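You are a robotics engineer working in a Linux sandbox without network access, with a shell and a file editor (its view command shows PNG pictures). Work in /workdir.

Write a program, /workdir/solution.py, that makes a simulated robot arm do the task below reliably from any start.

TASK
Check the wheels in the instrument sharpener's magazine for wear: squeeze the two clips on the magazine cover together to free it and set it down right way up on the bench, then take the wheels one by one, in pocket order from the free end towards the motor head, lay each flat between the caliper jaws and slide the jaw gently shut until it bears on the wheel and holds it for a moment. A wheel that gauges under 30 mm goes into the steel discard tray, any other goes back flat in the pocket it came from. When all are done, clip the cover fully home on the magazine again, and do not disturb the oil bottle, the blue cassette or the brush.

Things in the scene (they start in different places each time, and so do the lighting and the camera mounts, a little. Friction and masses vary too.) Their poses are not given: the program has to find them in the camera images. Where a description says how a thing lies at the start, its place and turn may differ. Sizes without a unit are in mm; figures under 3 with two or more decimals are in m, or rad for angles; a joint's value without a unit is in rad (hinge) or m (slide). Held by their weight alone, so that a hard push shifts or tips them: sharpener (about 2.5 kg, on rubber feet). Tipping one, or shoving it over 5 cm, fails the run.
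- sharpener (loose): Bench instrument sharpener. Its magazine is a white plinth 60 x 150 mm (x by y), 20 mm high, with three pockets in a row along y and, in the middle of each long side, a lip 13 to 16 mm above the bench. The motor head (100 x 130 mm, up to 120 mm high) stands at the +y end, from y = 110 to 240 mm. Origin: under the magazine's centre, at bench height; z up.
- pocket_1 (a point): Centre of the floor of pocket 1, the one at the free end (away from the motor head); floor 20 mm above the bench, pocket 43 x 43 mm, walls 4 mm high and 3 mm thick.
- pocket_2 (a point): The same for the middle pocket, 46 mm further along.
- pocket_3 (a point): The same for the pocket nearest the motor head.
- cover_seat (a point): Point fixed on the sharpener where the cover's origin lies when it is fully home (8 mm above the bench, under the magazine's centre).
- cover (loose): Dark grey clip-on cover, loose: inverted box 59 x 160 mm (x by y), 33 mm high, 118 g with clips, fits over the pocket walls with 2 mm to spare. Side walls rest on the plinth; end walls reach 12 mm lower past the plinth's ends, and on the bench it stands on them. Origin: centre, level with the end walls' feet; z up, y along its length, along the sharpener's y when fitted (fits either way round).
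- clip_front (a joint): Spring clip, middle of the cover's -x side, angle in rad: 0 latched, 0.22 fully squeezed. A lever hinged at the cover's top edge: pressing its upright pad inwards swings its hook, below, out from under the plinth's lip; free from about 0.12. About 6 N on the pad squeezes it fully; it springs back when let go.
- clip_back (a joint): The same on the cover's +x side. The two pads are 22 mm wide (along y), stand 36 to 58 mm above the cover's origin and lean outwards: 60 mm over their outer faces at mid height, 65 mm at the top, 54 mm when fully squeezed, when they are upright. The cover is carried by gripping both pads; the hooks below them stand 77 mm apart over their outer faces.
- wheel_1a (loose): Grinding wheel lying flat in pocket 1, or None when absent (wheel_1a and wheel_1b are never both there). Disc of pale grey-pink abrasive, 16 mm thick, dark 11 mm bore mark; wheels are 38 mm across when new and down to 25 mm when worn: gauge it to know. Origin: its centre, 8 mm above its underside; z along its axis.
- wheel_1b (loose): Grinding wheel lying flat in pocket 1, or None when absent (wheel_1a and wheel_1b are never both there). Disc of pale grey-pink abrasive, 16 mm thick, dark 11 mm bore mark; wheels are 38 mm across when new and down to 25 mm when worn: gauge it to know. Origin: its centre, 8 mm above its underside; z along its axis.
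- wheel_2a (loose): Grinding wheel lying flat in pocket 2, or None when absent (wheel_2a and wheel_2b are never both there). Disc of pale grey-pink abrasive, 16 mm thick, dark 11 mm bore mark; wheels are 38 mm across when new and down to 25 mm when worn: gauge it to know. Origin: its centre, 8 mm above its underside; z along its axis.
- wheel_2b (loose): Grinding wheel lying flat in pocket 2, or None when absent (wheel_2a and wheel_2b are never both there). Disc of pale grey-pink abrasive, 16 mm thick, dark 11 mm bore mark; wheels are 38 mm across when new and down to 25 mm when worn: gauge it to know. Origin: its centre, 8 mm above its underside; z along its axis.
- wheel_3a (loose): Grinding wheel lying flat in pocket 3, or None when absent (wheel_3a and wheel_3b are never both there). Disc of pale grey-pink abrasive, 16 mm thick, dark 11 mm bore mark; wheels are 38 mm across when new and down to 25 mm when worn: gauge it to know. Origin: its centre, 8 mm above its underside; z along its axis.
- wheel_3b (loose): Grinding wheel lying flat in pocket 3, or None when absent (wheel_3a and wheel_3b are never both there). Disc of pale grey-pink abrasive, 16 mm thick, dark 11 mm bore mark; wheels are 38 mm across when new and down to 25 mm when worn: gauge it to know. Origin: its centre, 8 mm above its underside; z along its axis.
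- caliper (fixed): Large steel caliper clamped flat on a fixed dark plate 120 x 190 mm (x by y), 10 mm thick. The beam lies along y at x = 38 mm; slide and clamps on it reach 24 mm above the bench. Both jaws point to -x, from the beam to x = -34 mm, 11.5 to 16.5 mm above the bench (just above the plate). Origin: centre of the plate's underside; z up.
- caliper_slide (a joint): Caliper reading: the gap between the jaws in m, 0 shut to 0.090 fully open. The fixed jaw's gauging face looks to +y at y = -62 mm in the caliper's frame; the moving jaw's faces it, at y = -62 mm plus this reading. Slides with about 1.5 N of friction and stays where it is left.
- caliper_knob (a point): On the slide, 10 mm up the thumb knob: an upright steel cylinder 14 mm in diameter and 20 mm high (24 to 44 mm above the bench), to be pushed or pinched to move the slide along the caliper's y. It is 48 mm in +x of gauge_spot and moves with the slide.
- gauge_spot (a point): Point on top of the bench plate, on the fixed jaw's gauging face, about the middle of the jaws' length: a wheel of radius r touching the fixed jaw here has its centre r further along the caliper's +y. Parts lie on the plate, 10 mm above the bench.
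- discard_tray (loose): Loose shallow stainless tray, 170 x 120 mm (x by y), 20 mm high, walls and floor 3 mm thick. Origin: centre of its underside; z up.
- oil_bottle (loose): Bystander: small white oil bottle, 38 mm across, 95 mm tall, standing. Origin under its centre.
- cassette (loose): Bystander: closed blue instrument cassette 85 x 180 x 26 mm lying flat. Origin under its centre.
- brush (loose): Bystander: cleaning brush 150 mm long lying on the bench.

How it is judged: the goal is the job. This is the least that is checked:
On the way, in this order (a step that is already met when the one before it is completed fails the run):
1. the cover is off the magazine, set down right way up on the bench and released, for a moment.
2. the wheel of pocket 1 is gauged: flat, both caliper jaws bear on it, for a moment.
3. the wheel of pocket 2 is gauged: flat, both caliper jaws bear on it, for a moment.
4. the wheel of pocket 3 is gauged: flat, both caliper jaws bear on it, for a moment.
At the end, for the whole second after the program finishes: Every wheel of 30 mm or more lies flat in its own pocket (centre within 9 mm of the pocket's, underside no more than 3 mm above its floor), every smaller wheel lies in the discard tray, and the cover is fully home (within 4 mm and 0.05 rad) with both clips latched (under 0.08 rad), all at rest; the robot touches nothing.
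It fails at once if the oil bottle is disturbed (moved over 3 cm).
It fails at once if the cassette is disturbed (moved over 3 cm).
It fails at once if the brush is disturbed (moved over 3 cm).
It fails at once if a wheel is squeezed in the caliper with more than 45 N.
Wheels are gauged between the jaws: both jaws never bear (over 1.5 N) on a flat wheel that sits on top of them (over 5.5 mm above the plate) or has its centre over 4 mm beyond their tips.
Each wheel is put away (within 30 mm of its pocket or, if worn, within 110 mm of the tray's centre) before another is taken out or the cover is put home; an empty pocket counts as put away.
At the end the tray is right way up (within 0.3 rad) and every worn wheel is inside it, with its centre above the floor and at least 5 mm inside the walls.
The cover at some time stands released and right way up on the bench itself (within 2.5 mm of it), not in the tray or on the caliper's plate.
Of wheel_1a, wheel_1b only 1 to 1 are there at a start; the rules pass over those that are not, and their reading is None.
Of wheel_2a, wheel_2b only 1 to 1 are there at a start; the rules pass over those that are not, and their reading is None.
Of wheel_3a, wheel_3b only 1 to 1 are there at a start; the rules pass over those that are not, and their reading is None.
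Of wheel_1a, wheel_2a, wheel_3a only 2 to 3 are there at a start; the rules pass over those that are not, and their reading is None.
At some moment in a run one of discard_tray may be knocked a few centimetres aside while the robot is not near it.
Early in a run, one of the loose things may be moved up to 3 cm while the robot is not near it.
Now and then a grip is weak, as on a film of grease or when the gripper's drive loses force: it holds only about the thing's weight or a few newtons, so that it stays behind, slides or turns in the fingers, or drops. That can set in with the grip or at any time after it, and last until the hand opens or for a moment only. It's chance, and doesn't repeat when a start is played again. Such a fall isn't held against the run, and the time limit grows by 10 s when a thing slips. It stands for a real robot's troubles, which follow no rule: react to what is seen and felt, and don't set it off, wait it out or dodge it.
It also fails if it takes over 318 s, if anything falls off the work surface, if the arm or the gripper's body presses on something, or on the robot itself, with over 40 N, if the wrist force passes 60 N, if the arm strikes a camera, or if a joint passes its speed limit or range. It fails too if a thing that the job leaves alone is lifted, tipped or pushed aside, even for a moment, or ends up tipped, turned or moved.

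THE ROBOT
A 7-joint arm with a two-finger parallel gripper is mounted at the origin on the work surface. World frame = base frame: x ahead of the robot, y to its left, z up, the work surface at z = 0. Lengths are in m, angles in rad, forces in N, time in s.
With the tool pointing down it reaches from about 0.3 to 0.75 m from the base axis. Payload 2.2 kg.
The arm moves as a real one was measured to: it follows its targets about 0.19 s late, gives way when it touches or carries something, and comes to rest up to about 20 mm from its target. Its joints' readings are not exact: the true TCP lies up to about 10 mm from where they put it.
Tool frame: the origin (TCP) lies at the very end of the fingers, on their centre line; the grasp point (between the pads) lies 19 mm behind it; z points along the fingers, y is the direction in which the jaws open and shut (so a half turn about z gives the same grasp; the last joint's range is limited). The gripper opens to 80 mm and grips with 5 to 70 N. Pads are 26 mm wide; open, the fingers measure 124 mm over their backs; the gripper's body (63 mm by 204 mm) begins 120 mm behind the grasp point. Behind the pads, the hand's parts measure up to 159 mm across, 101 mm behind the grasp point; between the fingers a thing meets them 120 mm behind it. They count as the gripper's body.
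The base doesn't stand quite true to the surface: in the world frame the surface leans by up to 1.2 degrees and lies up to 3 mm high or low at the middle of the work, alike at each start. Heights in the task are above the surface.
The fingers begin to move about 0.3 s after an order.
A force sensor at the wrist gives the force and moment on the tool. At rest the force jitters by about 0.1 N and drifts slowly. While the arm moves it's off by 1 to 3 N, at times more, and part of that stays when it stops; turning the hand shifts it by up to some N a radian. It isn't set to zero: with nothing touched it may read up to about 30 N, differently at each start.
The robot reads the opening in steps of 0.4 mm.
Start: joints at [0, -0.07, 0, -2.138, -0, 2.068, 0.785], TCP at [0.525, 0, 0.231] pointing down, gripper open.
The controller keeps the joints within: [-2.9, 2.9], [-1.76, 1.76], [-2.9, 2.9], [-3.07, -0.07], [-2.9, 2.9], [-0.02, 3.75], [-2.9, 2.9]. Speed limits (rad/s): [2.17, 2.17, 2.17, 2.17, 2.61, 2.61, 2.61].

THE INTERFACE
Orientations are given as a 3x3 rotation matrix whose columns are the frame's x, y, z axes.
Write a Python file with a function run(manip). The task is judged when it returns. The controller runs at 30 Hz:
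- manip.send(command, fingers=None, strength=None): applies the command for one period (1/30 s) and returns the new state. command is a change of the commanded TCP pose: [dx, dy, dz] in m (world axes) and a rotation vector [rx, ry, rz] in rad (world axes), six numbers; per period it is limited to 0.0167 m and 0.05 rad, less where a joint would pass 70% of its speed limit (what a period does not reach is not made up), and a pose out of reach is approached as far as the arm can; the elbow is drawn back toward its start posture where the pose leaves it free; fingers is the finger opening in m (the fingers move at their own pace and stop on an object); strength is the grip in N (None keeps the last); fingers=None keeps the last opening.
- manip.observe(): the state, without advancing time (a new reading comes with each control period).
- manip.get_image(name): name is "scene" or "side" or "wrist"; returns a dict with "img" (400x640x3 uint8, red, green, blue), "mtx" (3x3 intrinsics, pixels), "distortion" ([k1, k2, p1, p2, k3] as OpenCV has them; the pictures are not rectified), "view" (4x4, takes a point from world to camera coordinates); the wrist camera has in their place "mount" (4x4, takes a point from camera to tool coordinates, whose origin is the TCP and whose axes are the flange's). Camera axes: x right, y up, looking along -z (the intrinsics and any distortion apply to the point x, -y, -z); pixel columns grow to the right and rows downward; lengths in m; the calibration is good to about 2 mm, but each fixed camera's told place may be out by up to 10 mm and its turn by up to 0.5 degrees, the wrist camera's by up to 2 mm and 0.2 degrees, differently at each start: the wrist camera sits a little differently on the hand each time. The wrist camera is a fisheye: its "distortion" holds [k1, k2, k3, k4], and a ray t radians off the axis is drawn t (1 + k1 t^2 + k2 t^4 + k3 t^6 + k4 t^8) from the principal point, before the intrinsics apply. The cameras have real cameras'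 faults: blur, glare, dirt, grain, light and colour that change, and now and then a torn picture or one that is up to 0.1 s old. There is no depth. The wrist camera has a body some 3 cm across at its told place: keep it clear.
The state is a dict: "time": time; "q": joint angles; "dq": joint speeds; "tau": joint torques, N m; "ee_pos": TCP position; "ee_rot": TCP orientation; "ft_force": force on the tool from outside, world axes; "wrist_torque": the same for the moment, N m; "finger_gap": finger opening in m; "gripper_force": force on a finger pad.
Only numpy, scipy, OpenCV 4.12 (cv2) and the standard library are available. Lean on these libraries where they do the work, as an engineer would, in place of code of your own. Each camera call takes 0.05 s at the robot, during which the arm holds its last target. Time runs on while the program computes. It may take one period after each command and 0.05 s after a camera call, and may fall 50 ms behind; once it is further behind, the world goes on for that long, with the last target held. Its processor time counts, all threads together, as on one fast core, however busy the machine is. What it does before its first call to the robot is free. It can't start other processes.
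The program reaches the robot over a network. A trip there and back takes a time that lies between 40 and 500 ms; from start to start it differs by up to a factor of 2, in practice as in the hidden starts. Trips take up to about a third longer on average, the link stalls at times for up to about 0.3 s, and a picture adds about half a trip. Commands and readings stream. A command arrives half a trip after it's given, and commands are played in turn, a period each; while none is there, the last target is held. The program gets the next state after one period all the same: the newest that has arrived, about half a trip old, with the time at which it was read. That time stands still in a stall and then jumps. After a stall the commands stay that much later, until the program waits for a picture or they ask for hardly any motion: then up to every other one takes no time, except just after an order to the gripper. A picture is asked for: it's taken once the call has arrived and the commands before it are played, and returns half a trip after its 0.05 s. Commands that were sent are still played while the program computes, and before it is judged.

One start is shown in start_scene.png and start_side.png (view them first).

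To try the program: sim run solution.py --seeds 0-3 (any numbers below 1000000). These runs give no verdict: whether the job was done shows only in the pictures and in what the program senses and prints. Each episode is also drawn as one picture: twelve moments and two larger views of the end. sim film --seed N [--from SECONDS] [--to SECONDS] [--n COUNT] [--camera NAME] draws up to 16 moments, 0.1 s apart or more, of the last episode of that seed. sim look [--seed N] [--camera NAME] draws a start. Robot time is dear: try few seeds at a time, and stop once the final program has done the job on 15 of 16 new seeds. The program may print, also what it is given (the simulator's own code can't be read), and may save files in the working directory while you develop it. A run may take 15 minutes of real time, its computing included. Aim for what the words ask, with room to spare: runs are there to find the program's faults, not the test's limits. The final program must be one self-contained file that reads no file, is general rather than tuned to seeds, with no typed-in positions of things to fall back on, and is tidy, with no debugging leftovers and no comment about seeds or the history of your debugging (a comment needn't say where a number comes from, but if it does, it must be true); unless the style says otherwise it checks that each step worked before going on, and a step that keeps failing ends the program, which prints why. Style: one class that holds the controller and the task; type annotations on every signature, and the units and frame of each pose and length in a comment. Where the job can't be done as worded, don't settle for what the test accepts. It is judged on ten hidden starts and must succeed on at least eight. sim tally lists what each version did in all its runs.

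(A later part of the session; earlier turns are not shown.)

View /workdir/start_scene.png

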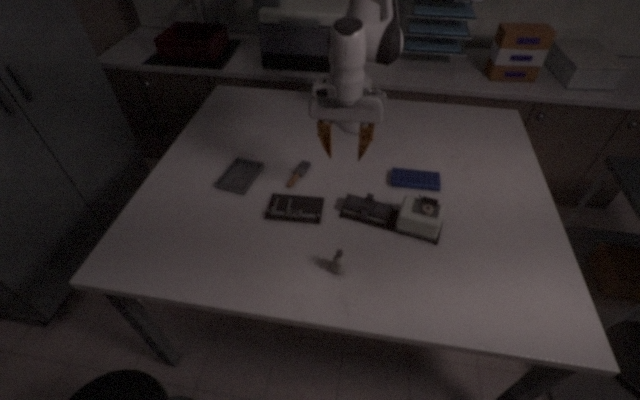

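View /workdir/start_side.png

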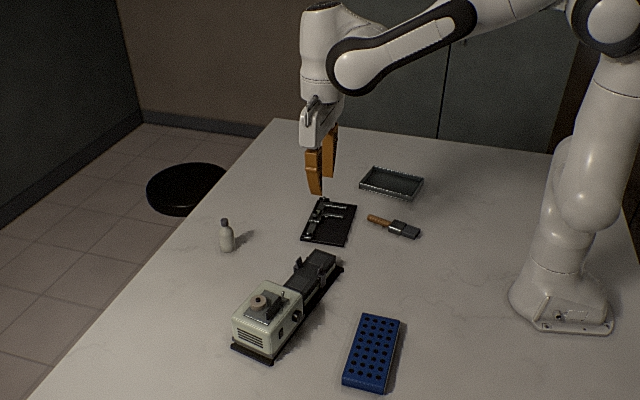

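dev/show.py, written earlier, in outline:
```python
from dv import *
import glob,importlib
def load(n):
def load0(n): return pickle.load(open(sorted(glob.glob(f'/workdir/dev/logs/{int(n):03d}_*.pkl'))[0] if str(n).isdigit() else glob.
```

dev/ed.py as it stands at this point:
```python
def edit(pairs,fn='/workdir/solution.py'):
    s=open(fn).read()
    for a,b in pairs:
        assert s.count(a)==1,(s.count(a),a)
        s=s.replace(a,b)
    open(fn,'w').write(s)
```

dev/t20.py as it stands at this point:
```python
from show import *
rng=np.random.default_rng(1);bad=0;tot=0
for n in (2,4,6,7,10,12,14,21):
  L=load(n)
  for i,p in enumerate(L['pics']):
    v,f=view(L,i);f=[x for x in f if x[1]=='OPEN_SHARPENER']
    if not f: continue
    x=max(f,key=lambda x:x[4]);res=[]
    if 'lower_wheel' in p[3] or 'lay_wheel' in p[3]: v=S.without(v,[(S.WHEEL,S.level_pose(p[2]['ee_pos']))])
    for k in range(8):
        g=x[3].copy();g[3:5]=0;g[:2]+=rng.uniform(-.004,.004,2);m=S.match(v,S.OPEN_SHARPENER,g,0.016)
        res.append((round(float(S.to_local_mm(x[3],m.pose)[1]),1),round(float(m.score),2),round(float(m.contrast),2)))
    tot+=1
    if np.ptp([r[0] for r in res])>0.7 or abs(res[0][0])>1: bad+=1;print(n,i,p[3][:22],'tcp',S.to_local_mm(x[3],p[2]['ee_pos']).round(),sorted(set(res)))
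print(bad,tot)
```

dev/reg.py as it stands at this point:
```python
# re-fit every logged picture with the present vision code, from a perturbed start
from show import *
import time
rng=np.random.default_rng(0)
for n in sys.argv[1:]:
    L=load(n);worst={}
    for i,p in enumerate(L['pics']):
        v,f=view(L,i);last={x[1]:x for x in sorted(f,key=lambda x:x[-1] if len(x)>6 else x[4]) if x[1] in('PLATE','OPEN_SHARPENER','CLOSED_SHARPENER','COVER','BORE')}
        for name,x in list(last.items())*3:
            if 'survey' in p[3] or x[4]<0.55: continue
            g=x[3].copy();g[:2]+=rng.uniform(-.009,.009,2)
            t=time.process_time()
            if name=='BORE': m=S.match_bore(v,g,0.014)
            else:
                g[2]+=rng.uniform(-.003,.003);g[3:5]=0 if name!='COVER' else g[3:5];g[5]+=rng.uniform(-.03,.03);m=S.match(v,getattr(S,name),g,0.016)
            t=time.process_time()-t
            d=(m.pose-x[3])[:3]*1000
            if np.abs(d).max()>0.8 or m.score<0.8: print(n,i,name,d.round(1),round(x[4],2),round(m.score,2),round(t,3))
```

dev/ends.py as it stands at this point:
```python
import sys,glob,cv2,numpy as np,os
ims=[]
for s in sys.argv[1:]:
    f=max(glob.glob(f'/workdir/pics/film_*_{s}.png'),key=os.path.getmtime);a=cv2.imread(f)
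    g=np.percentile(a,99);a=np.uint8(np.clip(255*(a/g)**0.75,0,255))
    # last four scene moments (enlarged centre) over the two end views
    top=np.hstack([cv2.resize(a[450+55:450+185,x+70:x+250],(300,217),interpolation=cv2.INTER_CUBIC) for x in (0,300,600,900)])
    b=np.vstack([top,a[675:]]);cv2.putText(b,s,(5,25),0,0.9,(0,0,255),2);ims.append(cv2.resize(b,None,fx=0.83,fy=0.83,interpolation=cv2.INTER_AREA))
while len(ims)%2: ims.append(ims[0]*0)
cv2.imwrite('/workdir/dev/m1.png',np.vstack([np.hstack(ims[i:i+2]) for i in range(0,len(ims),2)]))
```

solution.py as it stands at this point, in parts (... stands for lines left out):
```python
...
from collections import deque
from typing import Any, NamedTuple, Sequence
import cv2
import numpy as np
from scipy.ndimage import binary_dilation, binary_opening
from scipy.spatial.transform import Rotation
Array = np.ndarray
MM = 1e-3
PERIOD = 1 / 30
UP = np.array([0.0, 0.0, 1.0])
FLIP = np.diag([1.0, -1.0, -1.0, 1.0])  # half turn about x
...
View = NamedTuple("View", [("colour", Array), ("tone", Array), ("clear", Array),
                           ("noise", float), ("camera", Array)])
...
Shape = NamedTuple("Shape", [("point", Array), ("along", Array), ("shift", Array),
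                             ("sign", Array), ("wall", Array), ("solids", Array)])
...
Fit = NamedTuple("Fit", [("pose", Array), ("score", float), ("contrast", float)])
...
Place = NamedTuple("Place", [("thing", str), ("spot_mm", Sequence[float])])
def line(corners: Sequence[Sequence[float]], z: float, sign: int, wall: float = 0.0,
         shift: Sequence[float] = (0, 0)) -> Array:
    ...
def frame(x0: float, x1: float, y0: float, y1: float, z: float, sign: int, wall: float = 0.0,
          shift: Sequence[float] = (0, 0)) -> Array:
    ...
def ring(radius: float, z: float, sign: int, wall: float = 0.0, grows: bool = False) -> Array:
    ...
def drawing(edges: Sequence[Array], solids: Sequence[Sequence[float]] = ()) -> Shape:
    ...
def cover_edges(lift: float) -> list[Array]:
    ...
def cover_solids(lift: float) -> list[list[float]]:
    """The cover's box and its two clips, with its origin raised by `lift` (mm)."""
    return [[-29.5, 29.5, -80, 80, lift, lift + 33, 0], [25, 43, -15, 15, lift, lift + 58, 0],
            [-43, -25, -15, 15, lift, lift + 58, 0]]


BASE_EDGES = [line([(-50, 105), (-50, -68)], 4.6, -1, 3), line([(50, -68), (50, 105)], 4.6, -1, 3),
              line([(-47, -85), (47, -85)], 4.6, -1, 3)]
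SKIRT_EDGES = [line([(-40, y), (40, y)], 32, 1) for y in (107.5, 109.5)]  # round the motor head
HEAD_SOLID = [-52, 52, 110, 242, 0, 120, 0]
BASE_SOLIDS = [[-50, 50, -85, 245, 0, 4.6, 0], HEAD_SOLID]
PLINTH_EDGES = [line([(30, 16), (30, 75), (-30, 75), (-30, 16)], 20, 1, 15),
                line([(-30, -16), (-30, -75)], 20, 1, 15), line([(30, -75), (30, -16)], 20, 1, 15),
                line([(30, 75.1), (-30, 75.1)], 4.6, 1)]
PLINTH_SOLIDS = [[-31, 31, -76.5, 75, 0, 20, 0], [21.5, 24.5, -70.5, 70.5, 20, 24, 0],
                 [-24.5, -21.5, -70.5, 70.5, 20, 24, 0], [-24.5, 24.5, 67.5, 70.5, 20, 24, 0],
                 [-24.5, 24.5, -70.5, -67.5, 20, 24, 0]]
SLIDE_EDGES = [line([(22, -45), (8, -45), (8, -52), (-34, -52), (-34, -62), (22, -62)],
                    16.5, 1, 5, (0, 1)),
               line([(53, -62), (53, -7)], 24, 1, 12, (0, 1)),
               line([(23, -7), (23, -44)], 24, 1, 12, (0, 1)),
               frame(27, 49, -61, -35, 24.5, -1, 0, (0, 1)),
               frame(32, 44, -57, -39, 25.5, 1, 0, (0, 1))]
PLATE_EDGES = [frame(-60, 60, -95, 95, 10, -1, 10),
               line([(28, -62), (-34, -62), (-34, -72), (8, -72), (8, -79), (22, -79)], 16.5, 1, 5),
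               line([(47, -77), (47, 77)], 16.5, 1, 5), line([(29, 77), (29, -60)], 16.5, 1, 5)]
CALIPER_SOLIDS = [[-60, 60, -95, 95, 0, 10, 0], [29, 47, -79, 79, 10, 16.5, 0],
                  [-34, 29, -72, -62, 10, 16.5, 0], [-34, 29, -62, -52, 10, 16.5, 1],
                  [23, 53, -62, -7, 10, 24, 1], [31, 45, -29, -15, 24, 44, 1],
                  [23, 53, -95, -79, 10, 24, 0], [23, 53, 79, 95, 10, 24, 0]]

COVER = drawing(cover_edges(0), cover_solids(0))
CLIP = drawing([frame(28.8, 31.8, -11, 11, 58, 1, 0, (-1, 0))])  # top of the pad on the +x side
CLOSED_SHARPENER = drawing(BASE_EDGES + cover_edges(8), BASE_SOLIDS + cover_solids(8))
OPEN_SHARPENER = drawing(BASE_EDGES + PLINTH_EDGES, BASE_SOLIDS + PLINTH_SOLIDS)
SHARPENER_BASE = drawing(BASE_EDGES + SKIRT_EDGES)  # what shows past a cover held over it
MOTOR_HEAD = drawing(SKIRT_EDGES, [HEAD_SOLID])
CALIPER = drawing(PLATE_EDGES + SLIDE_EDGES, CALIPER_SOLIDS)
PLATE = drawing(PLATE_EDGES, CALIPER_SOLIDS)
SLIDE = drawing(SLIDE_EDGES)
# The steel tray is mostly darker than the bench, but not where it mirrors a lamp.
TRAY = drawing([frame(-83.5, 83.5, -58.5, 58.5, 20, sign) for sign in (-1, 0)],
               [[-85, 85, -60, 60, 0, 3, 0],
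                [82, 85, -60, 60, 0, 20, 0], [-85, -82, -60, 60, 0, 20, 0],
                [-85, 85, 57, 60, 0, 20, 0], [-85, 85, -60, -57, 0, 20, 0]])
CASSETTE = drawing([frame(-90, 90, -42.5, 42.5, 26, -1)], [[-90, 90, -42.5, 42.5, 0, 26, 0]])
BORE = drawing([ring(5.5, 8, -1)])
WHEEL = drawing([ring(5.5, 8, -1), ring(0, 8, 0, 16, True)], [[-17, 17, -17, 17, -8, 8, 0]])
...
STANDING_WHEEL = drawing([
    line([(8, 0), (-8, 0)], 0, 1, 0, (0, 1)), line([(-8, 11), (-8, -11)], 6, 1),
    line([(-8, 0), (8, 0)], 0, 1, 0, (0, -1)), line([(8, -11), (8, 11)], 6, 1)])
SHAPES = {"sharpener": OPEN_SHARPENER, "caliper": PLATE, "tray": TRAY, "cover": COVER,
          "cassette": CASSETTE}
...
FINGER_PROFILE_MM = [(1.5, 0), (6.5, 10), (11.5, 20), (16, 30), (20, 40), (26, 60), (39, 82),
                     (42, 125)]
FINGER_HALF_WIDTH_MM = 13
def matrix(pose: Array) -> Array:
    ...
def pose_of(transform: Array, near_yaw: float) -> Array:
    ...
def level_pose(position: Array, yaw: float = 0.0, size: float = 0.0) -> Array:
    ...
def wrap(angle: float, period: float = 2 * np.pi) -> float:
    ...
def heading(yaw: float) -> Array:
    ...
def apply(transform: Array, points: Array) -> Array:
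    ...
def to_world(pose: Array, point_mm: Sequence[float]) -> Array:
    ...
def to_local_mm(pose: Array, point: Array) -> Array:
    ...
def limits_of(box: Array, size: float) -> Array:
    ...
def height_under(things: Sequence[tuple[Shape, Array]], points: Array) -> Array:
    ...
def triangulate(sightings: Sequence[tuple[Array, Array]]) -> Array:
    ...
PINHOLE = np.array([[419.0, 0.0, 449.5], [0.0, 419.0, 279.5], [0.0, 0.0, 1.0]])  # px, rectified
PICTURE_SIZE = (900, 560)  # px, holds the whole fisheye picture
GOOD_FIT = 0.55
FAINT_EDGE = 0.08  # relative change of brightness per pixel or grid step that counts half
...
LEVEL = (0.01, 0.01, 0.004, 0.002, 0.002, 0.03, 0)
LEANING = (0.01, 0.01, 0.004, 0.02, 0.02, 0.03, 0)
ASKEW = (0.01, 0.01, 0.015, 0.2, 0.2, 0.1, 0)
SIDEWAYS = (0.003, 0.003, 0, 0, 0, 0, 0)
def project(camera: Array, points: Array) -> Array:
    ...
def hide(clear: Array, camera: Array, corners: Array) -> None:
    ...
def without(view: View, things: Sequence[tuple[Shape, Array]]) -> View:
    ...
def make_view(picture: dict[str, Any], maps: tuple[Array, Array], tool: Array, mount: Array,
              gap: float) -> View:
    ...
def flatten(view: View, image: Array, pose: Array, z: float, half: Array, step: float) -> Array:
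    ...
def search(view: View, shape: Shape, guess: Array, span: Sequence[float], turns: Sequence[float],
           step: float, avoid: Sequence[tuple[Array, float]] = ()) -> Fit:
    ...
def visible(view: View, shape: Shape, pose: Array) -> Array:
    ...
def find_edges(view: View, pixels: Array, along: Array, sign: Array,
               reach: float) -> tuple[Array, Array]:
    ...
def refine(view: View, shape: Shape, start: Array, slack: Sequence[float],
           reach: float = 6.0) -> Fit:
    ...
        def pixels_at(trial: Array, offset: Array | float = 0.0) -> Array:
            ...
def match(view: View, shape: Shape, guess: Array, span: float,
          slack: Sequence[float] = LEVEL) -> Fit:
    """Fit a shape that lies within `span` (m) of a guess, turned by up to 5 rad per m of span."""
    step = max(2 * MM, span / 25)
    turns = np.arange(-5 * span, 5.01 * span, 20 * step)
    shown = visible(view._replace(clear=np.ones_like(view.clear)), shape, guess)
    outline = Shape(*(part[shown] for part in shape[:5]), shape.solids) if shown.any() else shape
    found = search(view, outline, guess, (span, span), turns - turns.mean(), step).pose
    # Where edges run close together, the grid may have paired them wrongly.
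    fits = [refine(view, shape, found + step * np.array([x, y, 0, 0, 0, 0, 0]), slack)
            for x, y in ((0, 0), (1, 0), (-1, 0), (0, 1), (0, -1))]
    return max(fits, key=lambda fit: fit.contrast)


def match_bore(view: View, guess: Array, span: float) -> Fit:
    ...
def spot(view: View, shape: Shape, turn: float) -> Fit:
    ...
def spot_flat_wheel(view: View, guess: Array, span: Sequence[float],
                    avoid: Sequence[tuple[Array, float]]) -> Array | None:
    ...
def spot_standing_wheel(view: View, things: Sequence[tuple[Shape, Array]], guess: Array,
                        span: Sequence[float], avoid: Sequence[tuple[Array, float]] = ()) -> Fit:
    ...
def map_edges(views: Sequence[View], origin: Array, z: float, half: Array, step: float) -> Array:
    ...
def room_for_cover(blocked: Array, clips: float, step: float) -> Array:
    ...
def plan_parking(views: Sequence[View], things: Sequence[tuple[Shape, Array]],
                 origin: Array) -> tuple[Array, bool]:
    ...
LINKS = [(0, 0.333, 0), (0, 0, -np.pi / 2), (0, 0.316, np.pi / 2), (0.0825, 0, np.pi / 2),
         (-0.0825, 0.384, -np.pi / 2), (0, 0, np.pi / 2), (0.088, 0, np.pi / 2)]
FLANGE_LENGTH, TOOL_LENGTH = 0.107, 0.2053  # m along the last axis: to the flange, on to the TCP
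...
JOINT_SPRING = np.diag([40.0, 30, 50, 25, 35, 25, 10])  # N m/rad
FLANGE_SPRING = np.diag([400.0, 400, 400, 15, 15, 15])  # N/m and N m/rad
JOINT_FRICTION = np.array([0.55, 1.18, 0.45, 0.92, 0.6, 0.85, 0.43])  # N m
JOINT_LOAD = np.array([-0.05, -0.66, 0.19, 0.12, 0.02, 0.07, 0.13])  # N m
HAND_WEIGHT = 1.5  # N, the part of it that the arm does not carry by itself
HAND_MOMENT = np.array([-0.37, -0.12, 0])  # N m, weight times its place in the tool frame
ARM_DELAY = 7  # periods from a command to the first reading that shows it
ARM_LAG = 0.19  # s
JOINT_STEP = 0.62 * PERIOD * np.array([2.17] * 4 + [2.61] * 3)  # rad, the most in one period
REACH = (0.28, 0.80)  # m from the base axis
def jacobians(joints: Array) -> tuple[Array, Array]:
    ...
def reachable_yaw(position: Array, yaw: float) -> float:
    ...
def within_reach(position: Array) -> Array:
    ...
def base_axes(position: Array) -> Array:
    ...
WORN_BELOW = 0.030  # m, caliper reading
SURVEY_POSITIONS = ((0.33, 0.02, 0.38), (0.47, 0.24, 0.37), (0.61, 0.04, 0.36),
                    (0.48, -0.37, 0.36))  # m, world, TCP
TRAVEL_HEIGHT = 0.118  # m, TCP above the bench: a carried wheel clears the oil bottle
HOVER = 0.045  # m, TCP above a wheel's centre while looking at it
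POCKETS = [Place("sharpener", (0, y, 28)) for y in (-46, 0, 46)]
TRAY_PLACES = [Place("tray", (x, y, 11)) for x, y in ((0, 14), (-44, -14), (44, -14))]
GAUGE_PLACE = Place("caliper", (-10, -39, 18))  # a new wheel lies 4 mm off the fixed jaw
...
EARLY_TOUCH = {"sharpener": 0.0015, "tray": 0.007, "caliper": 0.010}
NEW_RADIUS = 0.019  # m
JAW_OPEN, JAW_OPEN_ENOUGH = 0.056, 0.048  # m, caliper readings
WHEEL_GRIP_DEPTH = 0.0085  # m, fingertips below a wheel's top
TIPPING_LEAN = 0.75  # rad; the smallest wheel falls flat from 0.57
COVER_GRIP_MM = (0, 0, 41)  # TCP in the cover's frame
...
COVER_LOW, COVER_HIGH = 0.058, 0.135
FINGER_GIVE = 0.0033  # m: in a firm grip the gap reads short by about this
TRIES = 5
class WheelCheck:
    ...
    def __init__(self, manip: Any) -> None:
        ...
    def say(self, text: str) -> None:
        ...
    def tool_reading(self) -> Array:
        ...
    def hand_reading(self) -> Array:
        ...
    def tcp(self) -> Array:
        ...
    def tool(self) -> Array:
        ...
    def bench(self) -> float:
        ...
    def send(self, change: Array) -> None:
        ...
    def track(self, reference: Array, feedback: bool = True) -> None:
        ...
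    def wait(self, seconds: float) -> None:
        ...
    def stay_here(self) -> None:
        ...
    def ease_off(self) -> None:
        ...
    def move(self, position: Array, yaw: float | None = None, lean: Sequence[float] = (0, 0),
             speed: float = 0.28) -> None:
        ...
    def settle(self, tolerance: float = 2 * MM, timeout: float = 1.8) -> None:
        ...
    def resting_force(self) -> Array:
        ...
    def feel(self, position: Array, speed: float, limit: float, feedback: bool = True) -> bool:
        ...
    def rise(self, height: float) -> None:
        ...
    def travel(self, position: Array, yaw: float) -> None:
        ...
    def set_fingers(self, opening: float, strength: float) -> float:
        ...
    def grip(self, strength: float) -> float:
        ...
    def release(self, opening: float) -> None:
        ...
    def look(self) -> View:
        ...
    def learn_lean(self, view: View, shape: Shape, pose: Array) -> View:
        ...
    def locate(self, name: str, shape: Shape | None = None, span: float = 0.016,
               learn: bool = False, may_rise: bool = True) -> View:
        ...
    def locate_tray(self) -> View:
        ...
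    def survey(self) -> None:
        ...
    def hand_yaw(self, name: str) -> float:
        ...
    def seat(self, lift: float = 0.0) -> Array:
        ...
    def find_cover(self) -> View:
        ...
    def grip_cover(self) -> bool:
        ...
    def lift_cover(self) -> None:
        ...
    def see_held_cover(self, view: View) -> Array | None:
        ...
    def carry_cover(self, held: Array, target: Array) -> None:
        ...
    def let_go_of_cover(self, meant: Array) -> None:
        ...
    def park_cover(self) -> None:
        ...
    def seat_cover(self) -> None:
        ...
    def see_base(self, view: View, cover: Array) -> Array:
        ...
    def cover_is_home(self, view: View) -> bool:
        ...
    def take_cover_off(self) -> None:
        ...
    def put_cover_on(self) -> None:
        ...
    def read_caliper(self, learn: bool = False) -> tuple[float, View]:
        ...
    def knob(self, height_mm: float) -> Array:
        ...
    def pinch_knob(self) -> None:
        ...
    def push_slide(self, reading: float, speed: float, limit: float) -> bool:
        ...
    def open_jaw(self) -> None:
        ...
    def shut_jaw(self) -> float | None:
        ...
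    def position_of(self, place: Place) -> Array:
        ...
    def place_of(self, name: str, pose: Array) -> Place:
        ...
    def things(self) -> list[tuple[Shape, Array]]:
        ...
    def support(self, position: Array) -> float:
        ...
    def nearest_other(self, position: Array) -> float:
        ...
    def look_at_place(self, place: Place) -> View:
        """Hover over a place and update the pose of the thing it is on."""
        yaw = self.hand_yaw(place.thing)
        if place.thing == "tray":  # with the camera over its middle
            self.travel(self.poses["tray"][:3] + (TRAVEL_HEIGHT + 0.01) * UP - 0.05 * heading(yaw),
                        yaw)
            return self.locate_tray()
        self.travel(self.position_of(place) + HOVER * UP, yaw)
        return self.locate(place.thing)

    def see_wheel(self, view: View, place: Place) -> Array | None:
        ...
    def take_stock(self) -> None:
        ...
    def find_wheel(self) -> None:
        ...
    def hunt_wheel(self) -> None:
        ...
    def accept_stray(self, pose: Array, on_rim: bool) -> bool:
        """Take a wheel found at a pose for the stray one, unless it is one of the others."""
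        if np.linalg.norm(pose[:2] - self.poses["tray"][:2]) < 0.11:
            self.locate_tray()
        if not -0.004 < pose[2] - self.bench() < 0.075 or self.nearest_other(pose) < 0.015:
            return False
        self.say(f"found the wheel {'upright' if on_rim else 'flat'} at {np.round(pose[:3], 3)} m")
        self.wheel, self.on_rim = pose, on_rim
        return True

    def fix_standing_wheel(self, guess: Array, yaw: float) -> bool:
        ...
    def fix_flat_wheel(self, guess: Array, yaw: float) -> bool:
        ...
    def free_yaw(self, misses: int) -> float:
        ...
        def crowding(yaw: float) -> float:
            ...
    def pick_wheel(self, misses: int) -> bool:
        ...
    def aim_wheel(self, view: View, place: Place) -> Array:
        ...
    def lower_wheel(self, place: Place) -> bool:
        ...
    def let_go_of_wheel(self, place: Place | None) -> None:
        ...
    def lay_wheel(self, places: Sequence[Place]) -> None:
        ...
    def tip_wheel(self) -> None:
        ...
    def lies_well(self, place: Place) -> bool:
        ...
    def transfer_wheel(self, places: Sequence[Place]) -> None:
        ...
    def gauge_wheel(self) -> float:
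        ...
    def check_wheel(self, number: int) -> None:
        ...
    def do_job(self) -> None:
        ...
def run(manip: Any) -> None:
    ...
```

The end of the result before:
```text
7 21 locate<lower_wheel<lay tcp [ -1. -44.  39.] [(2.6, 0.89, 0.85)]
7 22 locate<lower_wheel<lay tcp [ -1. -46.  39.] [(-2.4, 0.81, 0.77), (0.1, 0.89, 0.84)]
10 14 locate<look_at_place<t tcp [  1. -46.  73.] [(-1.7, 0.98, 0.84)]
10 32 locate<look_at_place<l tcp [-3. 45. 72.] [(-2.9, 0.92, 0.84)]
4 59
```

```bash
cd /workdir/dev; cat > t21.py <<'E'
from show import *
L=load(7);v,f=view(L,22);p=L['pics'][22];x=max([x for x in f if x[1]=='OPEN_SHARPENER'],key=lambda x:x[4]);v=S.without(v,[(S.WHEEL,S.level_pose(p[2]['ee_pos']))])
ims=[]
for dy in np.arange(-6,6.1,1):
    g=S.level_pose(S.to_world(x[3],(0,dy,0)),x[3][5]);m=S.refine(v,S.OPEN_SHARPENER,g,S.LEVEL)
    sh=S.visible(v._replace(clear=np.ones_like(v.clear)),S.OPEN_SHARPENER,g);o=S.Shape(*(q[sh] for q in S.OPEN_SHARPENER[:5]),S.OPEN_SHARPENER.solids)
    print(dy,S.to_local_mm(x[3],m.pose).round(1),round(m.score,2),round(m.contrast,2),'search',round(S.search(v,o,g,(0,0),[0],0.002).score,3))
    if dy in(-3,0): ims.append(overlay(S,v,[(S.OPEN_SHARPENER,m.pose)],crop=False,k=2)[100:950,550:1150])
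cv2.imwrite('m1.png',tile(ims,2))
E
python3 t21.py
```

View /workdir/dev/m1.png

```text
-6.0 [ 0.  -5.4 -0.1] 0.33 0.7 search 0.457
-5.0 [ 0.  -5.4 -0.1] 0.33 0.7 search 0.481
-4.0 [ 0.  -2.4 -0.1] 0.81 0.77 search 0.538
-3.0 [ 0.  -2.4 -0.1] 0.81 0.77 search 0.543
-2.0 [ 0.   0.1 -0.1] 0.89 0.84 search 0.537
-1.0 [ 0.   0.1 -0.1] 0.89 0.84 search 0.527
0.0 [ 0.   0.1 -0.1] 0.89 0.84 search 0.526
1.0 [ 0.   0.1 -0.1] 0.89 0.84 search 0.526
2.0 [ 0.   2.  -0.1] 0.0 0.85 search 0.522
3.0 [ 0.   3.  -0.1] 0.0 0.84 search 0.522
4.0 [ 0.   4.  -0.1] 0.0 0.85 search 0.542
5.0 [ 0.   5.  -0.1] 0.0 0.85 search 0.531
6.0 [ 0.   6.  -0.1] 0.0 0.84 search 0.528
```

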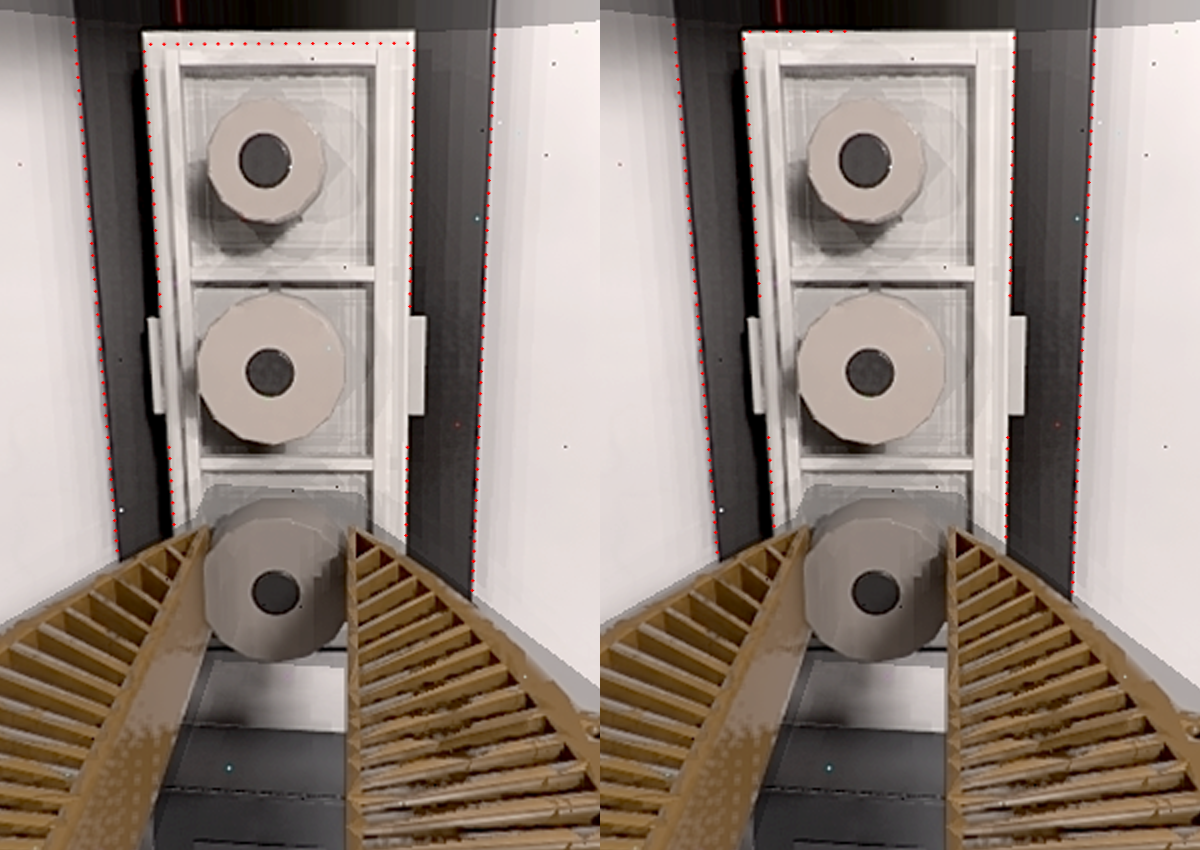

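```bash
cd /workdir/dev; cp ../solution.py sol_v28.py; python3 - <<'E'
from ed import edit
edit([
('''PLINTH_SOLIDS = [''','''# The lips' short ends count threefold: in some views little else fixes the place along y.
LIP_EDGES = 3 * [line([(side * x0, side * y), (side * x1, side * y)], 16, 1, 3) for side in (-1, 1)
                 for x0, x1, y in ((31.5, 33.5, -13), (33.5, 31.5, 13))]
PLINTH_SOLIDS = ['''),
('drawing(BASE_EDGES + PLINTH_EDGES,','drawing(BASE_EDGES + PLINTH_EDGES + LIP_EDGES,'),
('return max(fits, key=lambda fit: fit.contrast)','return max(fits, key=lambda fit: fit.contrast + 0.2 * fit.score)'),
('''< 0.11:
            self.locate_tray()''','''< 0.11:
            self.look_at_place(TRAY_PLACES[0])'''),
])
E
python3 t21.py; sed -i 's/    if np.ptp/    sc.append(min(r[1] for r in res));dy.append(res[0][0])\n    if np.ptp/; s/bad=0;tot=0/bad=0;tot=0;sc=[];dy=[]/' t20.py; echo 'print(np.sort(sc));print(np.sort(dy))' >> t20.py; python3 t20.py; python3 reg.py 4 | grep -v COVER
```

```text
-6.0 [ 0.  -5.4 -0.1] 0.25 0.66 search 0.435
-5.0 [ 0.  -5.4 -0.1] 0.25 0.66 search 0.459
-4.0 [ 0.  -2.4 -0.1] 0.54 0.72 search 0.514
-3.0 [ 0.  -2.4 -0.1] 0.54 0.72 search 0.525
-2.0 [ 0.   0.1 -0.1] 0.56 0.81 search 0.532
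-1.0 [ 0.   0.1 -0.1] 0.56 0.81 search 0.53
0.0 [ 0.   0.1 -0.1] 0.56 0.81 search 0.532
1.0 [ 0.   0.1 -0.1] 0.56 0.81 search 0.53
2.0 [ 0.   0.1 -0.1] 0.56 0.81 search 0.517
3.0 [ 0.   0.1 -0.1] 0.56 0.81 search 0.505
4.0 [ 0.   0.1 -0.1] 0.56 0.81 search 0.518
5.0 [ 0.   4.4 -0.1] 0.46 0.79 search 0.506
6.0 [ 0.   6.  -0.1] 0.0 0.78 search 0.502
7 21 locate<lower_wheel<lay tcp [ -1. -44.  39.] [(2.7, 0.48, 0.81)]
10 14 locate<look_at_place<t tcp [  1. -46.  73.] [(-1.7, 0.83, 0.81), (-1.6, 0.83, 0.81)]
10 32 locate<look_at_place<l tcp [-3. 45. 72.] [(-2.9, 0.92, 0.84)]
3 59
[0.48 0.56 0.71 0.77 0.77 0.77 0.77 0.77 0.77 0.82 0.82 0.83 0.83 0.83 0.83 0.84 0.84 0.84 0.84 0.84 0.84 0.85 0.85 0.85 0.85 0.86 0.86 0.86 0.86 0.86 0.87 0.87 0.87 0.88 0.88 0.88 0.88 0.89 0.89
 0.89 0.91 0.92 0.92 0.92 0.92 0.92 0.93 0.93 0.93 0.95 0.95 0.95 0.95 0.95 0.95 0.95 0.96 0.97 0.98]
[-2.9 -1.6 -0.9 -0.4 -0.2 -0.1 -0.1  0.  -0.  -0.  -0.  -0.   0.  -0.   0.   0.  -0.  -0.  -0.  -0.   0.  -0.   0.   0.  -0.  -0.  -0.  -0.   0.  -0.   0.   0.   0.   0.  -0.  -0.   0.  -0.  -0.
  0.   0.   0.  -0.  -0.   0.  -0.  -0.   0.   0.  -0.  -0.   0.  -0.  -0.  -0.   0.   0.1  0.1  2.7]
4 16 OPEN_SHARPENER [ 0.  0. -0.] 0.98 0.77 0.058
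4 16 OPEN_SHARPENER [ 0.  0. -0.] 0.98 0.77 0.061
4 16 OPEN_SHARPENER [ 0.  0. -0.] 0.98 0.77 0.059
4 22 PLATE [ 1.1  1.4 -4.3] 0.9 0.88 0.057
4 22 PLATE [ 1.2  1.4 -4.4] 0.9 0.87 0.055
```

```bash
cd /workdir/dev; cat > t22.py <<'E'
from show import *
R={}
for n in (2,4,6,7,10,14,21):
  L=load(n)
  for i,p in enumerate(L['pics']):
    v,f=view(L,i);f=[x for x in f if x[1]=='OPEN_SHARPENER']
    if not f: continue
    x=max(f,key=lambda x:x[-1] if len(x)>6 else x[4])
    if x[4]<0.8: continue
    cam=S.to_local_mm(x[3],v.camera[:3,3])
    for side in(-1,1):
      for end in(-1,1):
        ys=end*np.arange(8,20,0.25);px=S.project(v.camera,S.to_world(x[3],[(side*32.3,y,16) for y in ys])).astype(np.float32)
        if cv2.remap(v.clear,px[None],None,0).min()==0: continue
        t=np.log(cv2.remap(v.tone,px[None],None,1)[0]);d=t[:-2]-t[2:];k=d.argmax()
        if d[k]>0.1:R.setdefault((end,int(round(cam[1]/45))*45),[]).append(ys[k+1])
for k in sorted(R):print(k,len(R[k]),np.median(R[k]),np.std(R[k]).round(2))
E
python3 t22.py
```

```text
(-1, 45) 22 -12.5 0.52
(-1, 90) 9 -12.5 0.24
(-1, 135) 10 -12.0 0.25
(1, 45) 22 12.25 0.48
(1, 90) 42 12.75 0.32
(1, 135) 10 13.75 0.42
```

```bash
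cd /workdir/dev; python3 - <<'E'
from ed import edit
edit([
('''LIP_EDGES = 3 * [line([(side * x0, side * y), (side * x1, side * y)], 16, 1, 3) for side in (-1, 1)
                 for x0, x1, y in ((31.5, 33.5, -13), (33.5, 31.5, 13))]
''','''# Seen from the motor head's side, the outline is the top of one end and the foot of the other.
LIP_EDGES = 3 * [edge for x in (-32.3, 32.3) for edge in (
    line([(x - 1, -12.3), (x + 1, -12.3)], 16, 1), line([(x + 1, 12), (x - 1, 12)], 13, 1))]
'''),
])
E
python3 t21.py; python3 t20.py
```

```text
-6.0 [ 0.  -5.3 -0.2] 0.36 0.67 search 0.44
-5.0 [ 0.  -5.3 -0.2] 0.36 0.67 search 0.464
-4.0 [ 0.  -2.4 -0.2] 0.67 0.74 search 0.519
-3.0 [ 0.  -2.4 -0.2] 0.7 0.74 search 0.531
-2.0 [-0.   0.1 -0.1] 0.94 0.85 search 0.538
-1.0 [-0.   0.1 -0.1] 0.94 0.85 search 0.533
0.0 [ 0.   0.1 -0.1] 0.94 0.85 search 0.533
1.0 [-0.   0.1 -0.1] 0.94 0.85 search 0.53
2.0 [-0.   0.1 -0.1] 0.94 0.85 search 0.519
3.0 [-0.   0.1 -0.1] 0.94 0.85 search 0.506
4.0 [ 0.   4.  -0.1] 0.0 0.8 search 0.523
5.0 [ 0.   5.  -0.1] 0.0 0.8 search 0.511
6.0 [ 0.   6.  -0.1] 0.0 0.79 search 0.507
7 21 locate<lower_wheel<lay tcp [ -1. -44.  39.] [(2.6, 0.94, 0.85)]
10 14 locate<look_at_place<t tcp [  1. -46.  73.] [(-1.7, 0.98, 0.84)]
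2 59
[0.83 0.84 0.85 0.85 0.85 0.85 0.86 0.86 0.86 0.86 0.86 0.86 0.86 0.87 0.87 0.88 0.88 0.88 0.91 0.92 0.92 0.92 0.93 0.93 0.93 0.94 0.94 0.94 0.94 0.95 0.95 0.95 0.96 0.96 0.96 0.96 0.97 0.97 0.98
 0.98 0.98 0.98 0.98 0.98 0.98 0.98 0.98 0.98 0.98 0.98 0.98 0.98 0.98 0.98 0.98 0.98 0.98 0.98 0.98]
[-1.7 -0.9 -0.4 -0.2 -0.2 -0.1 -0.1 -0.1 -0.1 -0.1 -0.1 -0.1 -0.1 -0.1 -0.1 -0.1 -0.1 -0.   0.  -0.   0.   0.   0.   0.   0.  -0.   0.  -0.   0.   0.   0.   0.   0.   0.  -0.   0.   0.   0.   0.
  0.   0.   0.  -0.   0.   0.   0.   0.   0.   0.   0.   0.   0.   0.  -0.   0.   0.1  0.1  0.1  2.6]
```

```bash
cd /workdir; python3 - <<'E'
import ast,re
s=open('solution.py').read();t=ast.parse(s)
for n in ast.walk(t):
    if isinstance(n,ast.FunctionDef):
        if n.returns is None or any(a.annotation is None and a.arg!='self' for a in n.args.args): print('unannotated',n.name)
        if n.name not in('run','__init__') and len(re.findall(r'\b'+n.name+r'\b',s))<2: print('unused',n.name)
for n in t.body:
    if isinstance(n,ast.Assign):
        for x in ast.walk(n.targets[0]):
            if isinstance(x,ast.Name) and len(re.findall(r'\b'+x.id+r'\b',s))<2: print('unused',x.id)
print([n.name for n in t.body if isinstance(n,ast.ClassDef)],len(s.splitlines()),max(map(len,s.splitlines())),re.findall(r'(?i)seed|debug|DBG|todo|open\(',s))
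E
python3 -m pyflakes solution.py; sed -n 1,14p solution.py; md5sum solution.py; sim run solution.py --seeds 200-203 | grep -v ' at \[.*turned'; python3 dev/ends.py 200 201 202 203
```

View /workdir/dev/m1.png

```text
['WheelCheck'] 1522 100 []
"""Gauge the wheels of an instrument sharpener with a bench caliper.

Things are found by fitting the edges of their drawings to wrist camera pictures. Each is looked
at again from close by before it is touched, which cancels the error of the joint readings, and
once more afterwards to check the step.

Units are m, rad, N and s, except in the drawings and where a name ends in _MM or _mm; a point
given to `to_world` is in mm in the frame of the thing named with it. Other positions are in the
world frame.
A *pose* is [x, y, z, lean about x, lean about y, yaw] in the world frame. The hand's pose is that
of the TCP, with all angles zero when it points down as at the start. A thing's pose has a seventh
entry, its *size*: the caliper's reading, a wheel's radius or how far a clip is pressed in.
"""
from collections import deque
0cb84febf995dd00fe86446f063803c8  solution.py
seed 200: ran (193.73 s, 3.99 s of it while the program computed)
  peaks (forces smoothed over 0.04 s; joint_speed as a share of its limit): {'wrist_N': 8.39, 'joint_speed': 0.57}
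  printed:
     39.4 s  the cover stands on the bench
     65.2 s  the jaw is pushed on the wheel with 7.5 N at 26.2 mm
     83.3 s  wheel 1 gauged 26.2 mm and is put away in the tray, at [-45.5 -16.9] mm in its frame
    109.0 s  the jaw is pushed on the wheel with 7.3 N at 34.3 mm
    129.1 s  wheel 2 gauged 34.3 mm and is put away in the sharpener, at [1.1 0.2] mm in its frame
    153.3 s  the jaw is pushed on the wheel with 7.0 N at 25.2 mm
    171.4 s  wheel 3 gauged 25.2 mm and is put away in the tray, at [ 43.5 -14.7] mm in its frame
    192.3 s  the cover is [ 0.9  0.1 -0.4] mm from home, its clips are pressed in by [-0.3  0.1] mm
    192.3 s  done
seed 201: ran (154.89 s, 3.53 s of it while the program computed)
  peaks (forces smoothed over 0.04 s; joint_speed as a share of its limit): {'wrist_N': 8.32, 'joint_speed': 0.57}
  printed:
     41.2 s  the cover stands on the bench
     69.7 s  the jaw is pushed on the wheel with 7.6 N at 36.4 mm
     88.9 s  wheel 1 gauged 36.4 mm and is put away in the sharpener, at [  0.6 -46. ] mm in its frame
     88.9 s  pocket 2 is empty
    113.8 s  the jaw is pushed on the wheel with 7.4 N at 25.3 mm
    133.6 s  wheel 3 gauged 25.3 mm and is put away in the tray, at [ 43.8 -16.4] mm in its frame
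    153.5 s  the cover is [ 0.9 -1.1 -0.1] mm from home, its clips are pressed in by [0.1 0. ] mm
    153.5 s  done
seed 202: ran (219.65 s, 4.44 s of it while the program computed)
  peaks (forces smoothed over 0.04 s; joint_speed as a share of its limit): {'wrist_N': 8.57, 'joint_speed': 0.58}
  printed:
     38.9 s  the cover stands on the bench
     46.1 s  the wheel slipped out of the fingers
     53.2 s  found the wheel flat at [0.597 0.029 0.028] m
     76.9 s  the jaw is pushed on the wheel with 7.6 N at 36.4 mm
     95.9 s  wheel 1 gauged 36.4 mm and is put away in the sharpener, at [  0.2 -46.2] mm in its frame
    120.3 s  the jaw is pushed on the wheel with 7.9 N at 34.4 mm
    139.4 s  wheel 2 gauged 34.4 mm and is put away in the sharpener, at [ 0.2 -0.4] mm in its frame
    163.0 s  the jaw is pushed on the wheel with 7.3 N at 38.4 mm
    180.0 s  the wheel did not come all the way down
    186.5 s  found the wheel flat at [0.595 0.117 0.028] m
    198.4 s  wheel 3 gauged 38.4 mm and is put away in the sharpener, at [ 0.3 45.4] mm in its frame
    218.2 s  the cover is [-0.7 -0.5 -0.2] mm from home, its clips are pressed in by [ 0.1 -0.2] mm
    218.2 s  done
seed 203: ran (231.82 s, 3.86 s of it while the program computed)
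  peaks (forces smoothed over 0.04 s; joint_speed as a share of its limit): {'wrist_N': 8.47, 'joint_speed': 0.59}
  printed:
     31.8 s  the cover stands on the bench
     58.4 s  the jaw is pushed on the wheel with 7.7 N at 36.4 mm
     78.1 s  wheel 1 gauged 36.4 mm and is put away in the sharpener, at [  0.1 -46. ] mm in its frame
    102.7 s  the jaw is pushed on the wheel with 7.5 N at 27.3 mm
    111.1 s  the wheel slipped out of the fingers
    118.2 s  found the wheel flat at [ 0.529 -0.223  0.013] m
    134.2 s  wheel 2 gauged 27.3 mm and is put away in the tray, at [ 44.3 -11.5] mm in its frame
    142.6 s  the wheel slipped out of the fingers
    149.0 s  found the wheel flat at [0.541 0.132 0.027] m
    174.9 s  the jaw is pushed on the wheel with 7.8 N at 25.3 mm
    193.3 s  wheel 3 gauged 25.3 mm and is put away in the tray, at [-42.5 -17.8] mm in its frame
    214.7 s  the cover is [-0.6  0.8  0.9] mm from home, its clips are pressed in by [2.3 0.1] mm
    230.4 s  the cover is [0.9 1.1 0.4] mm from home, its clips are pressed in by [-0.2  0. ] mm
    230.4 s  done
seed 200 drawn, picture: /workdir/pics/film_32_200.png
seed 201 drawn, picture: /workdir/pics/film_32_201.png
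seed 202 drawn, picture: /workdir/pics/film_32_202.png
seed 203 drawn, picture: /workdir/pics/film_32_203.png
4 run
```

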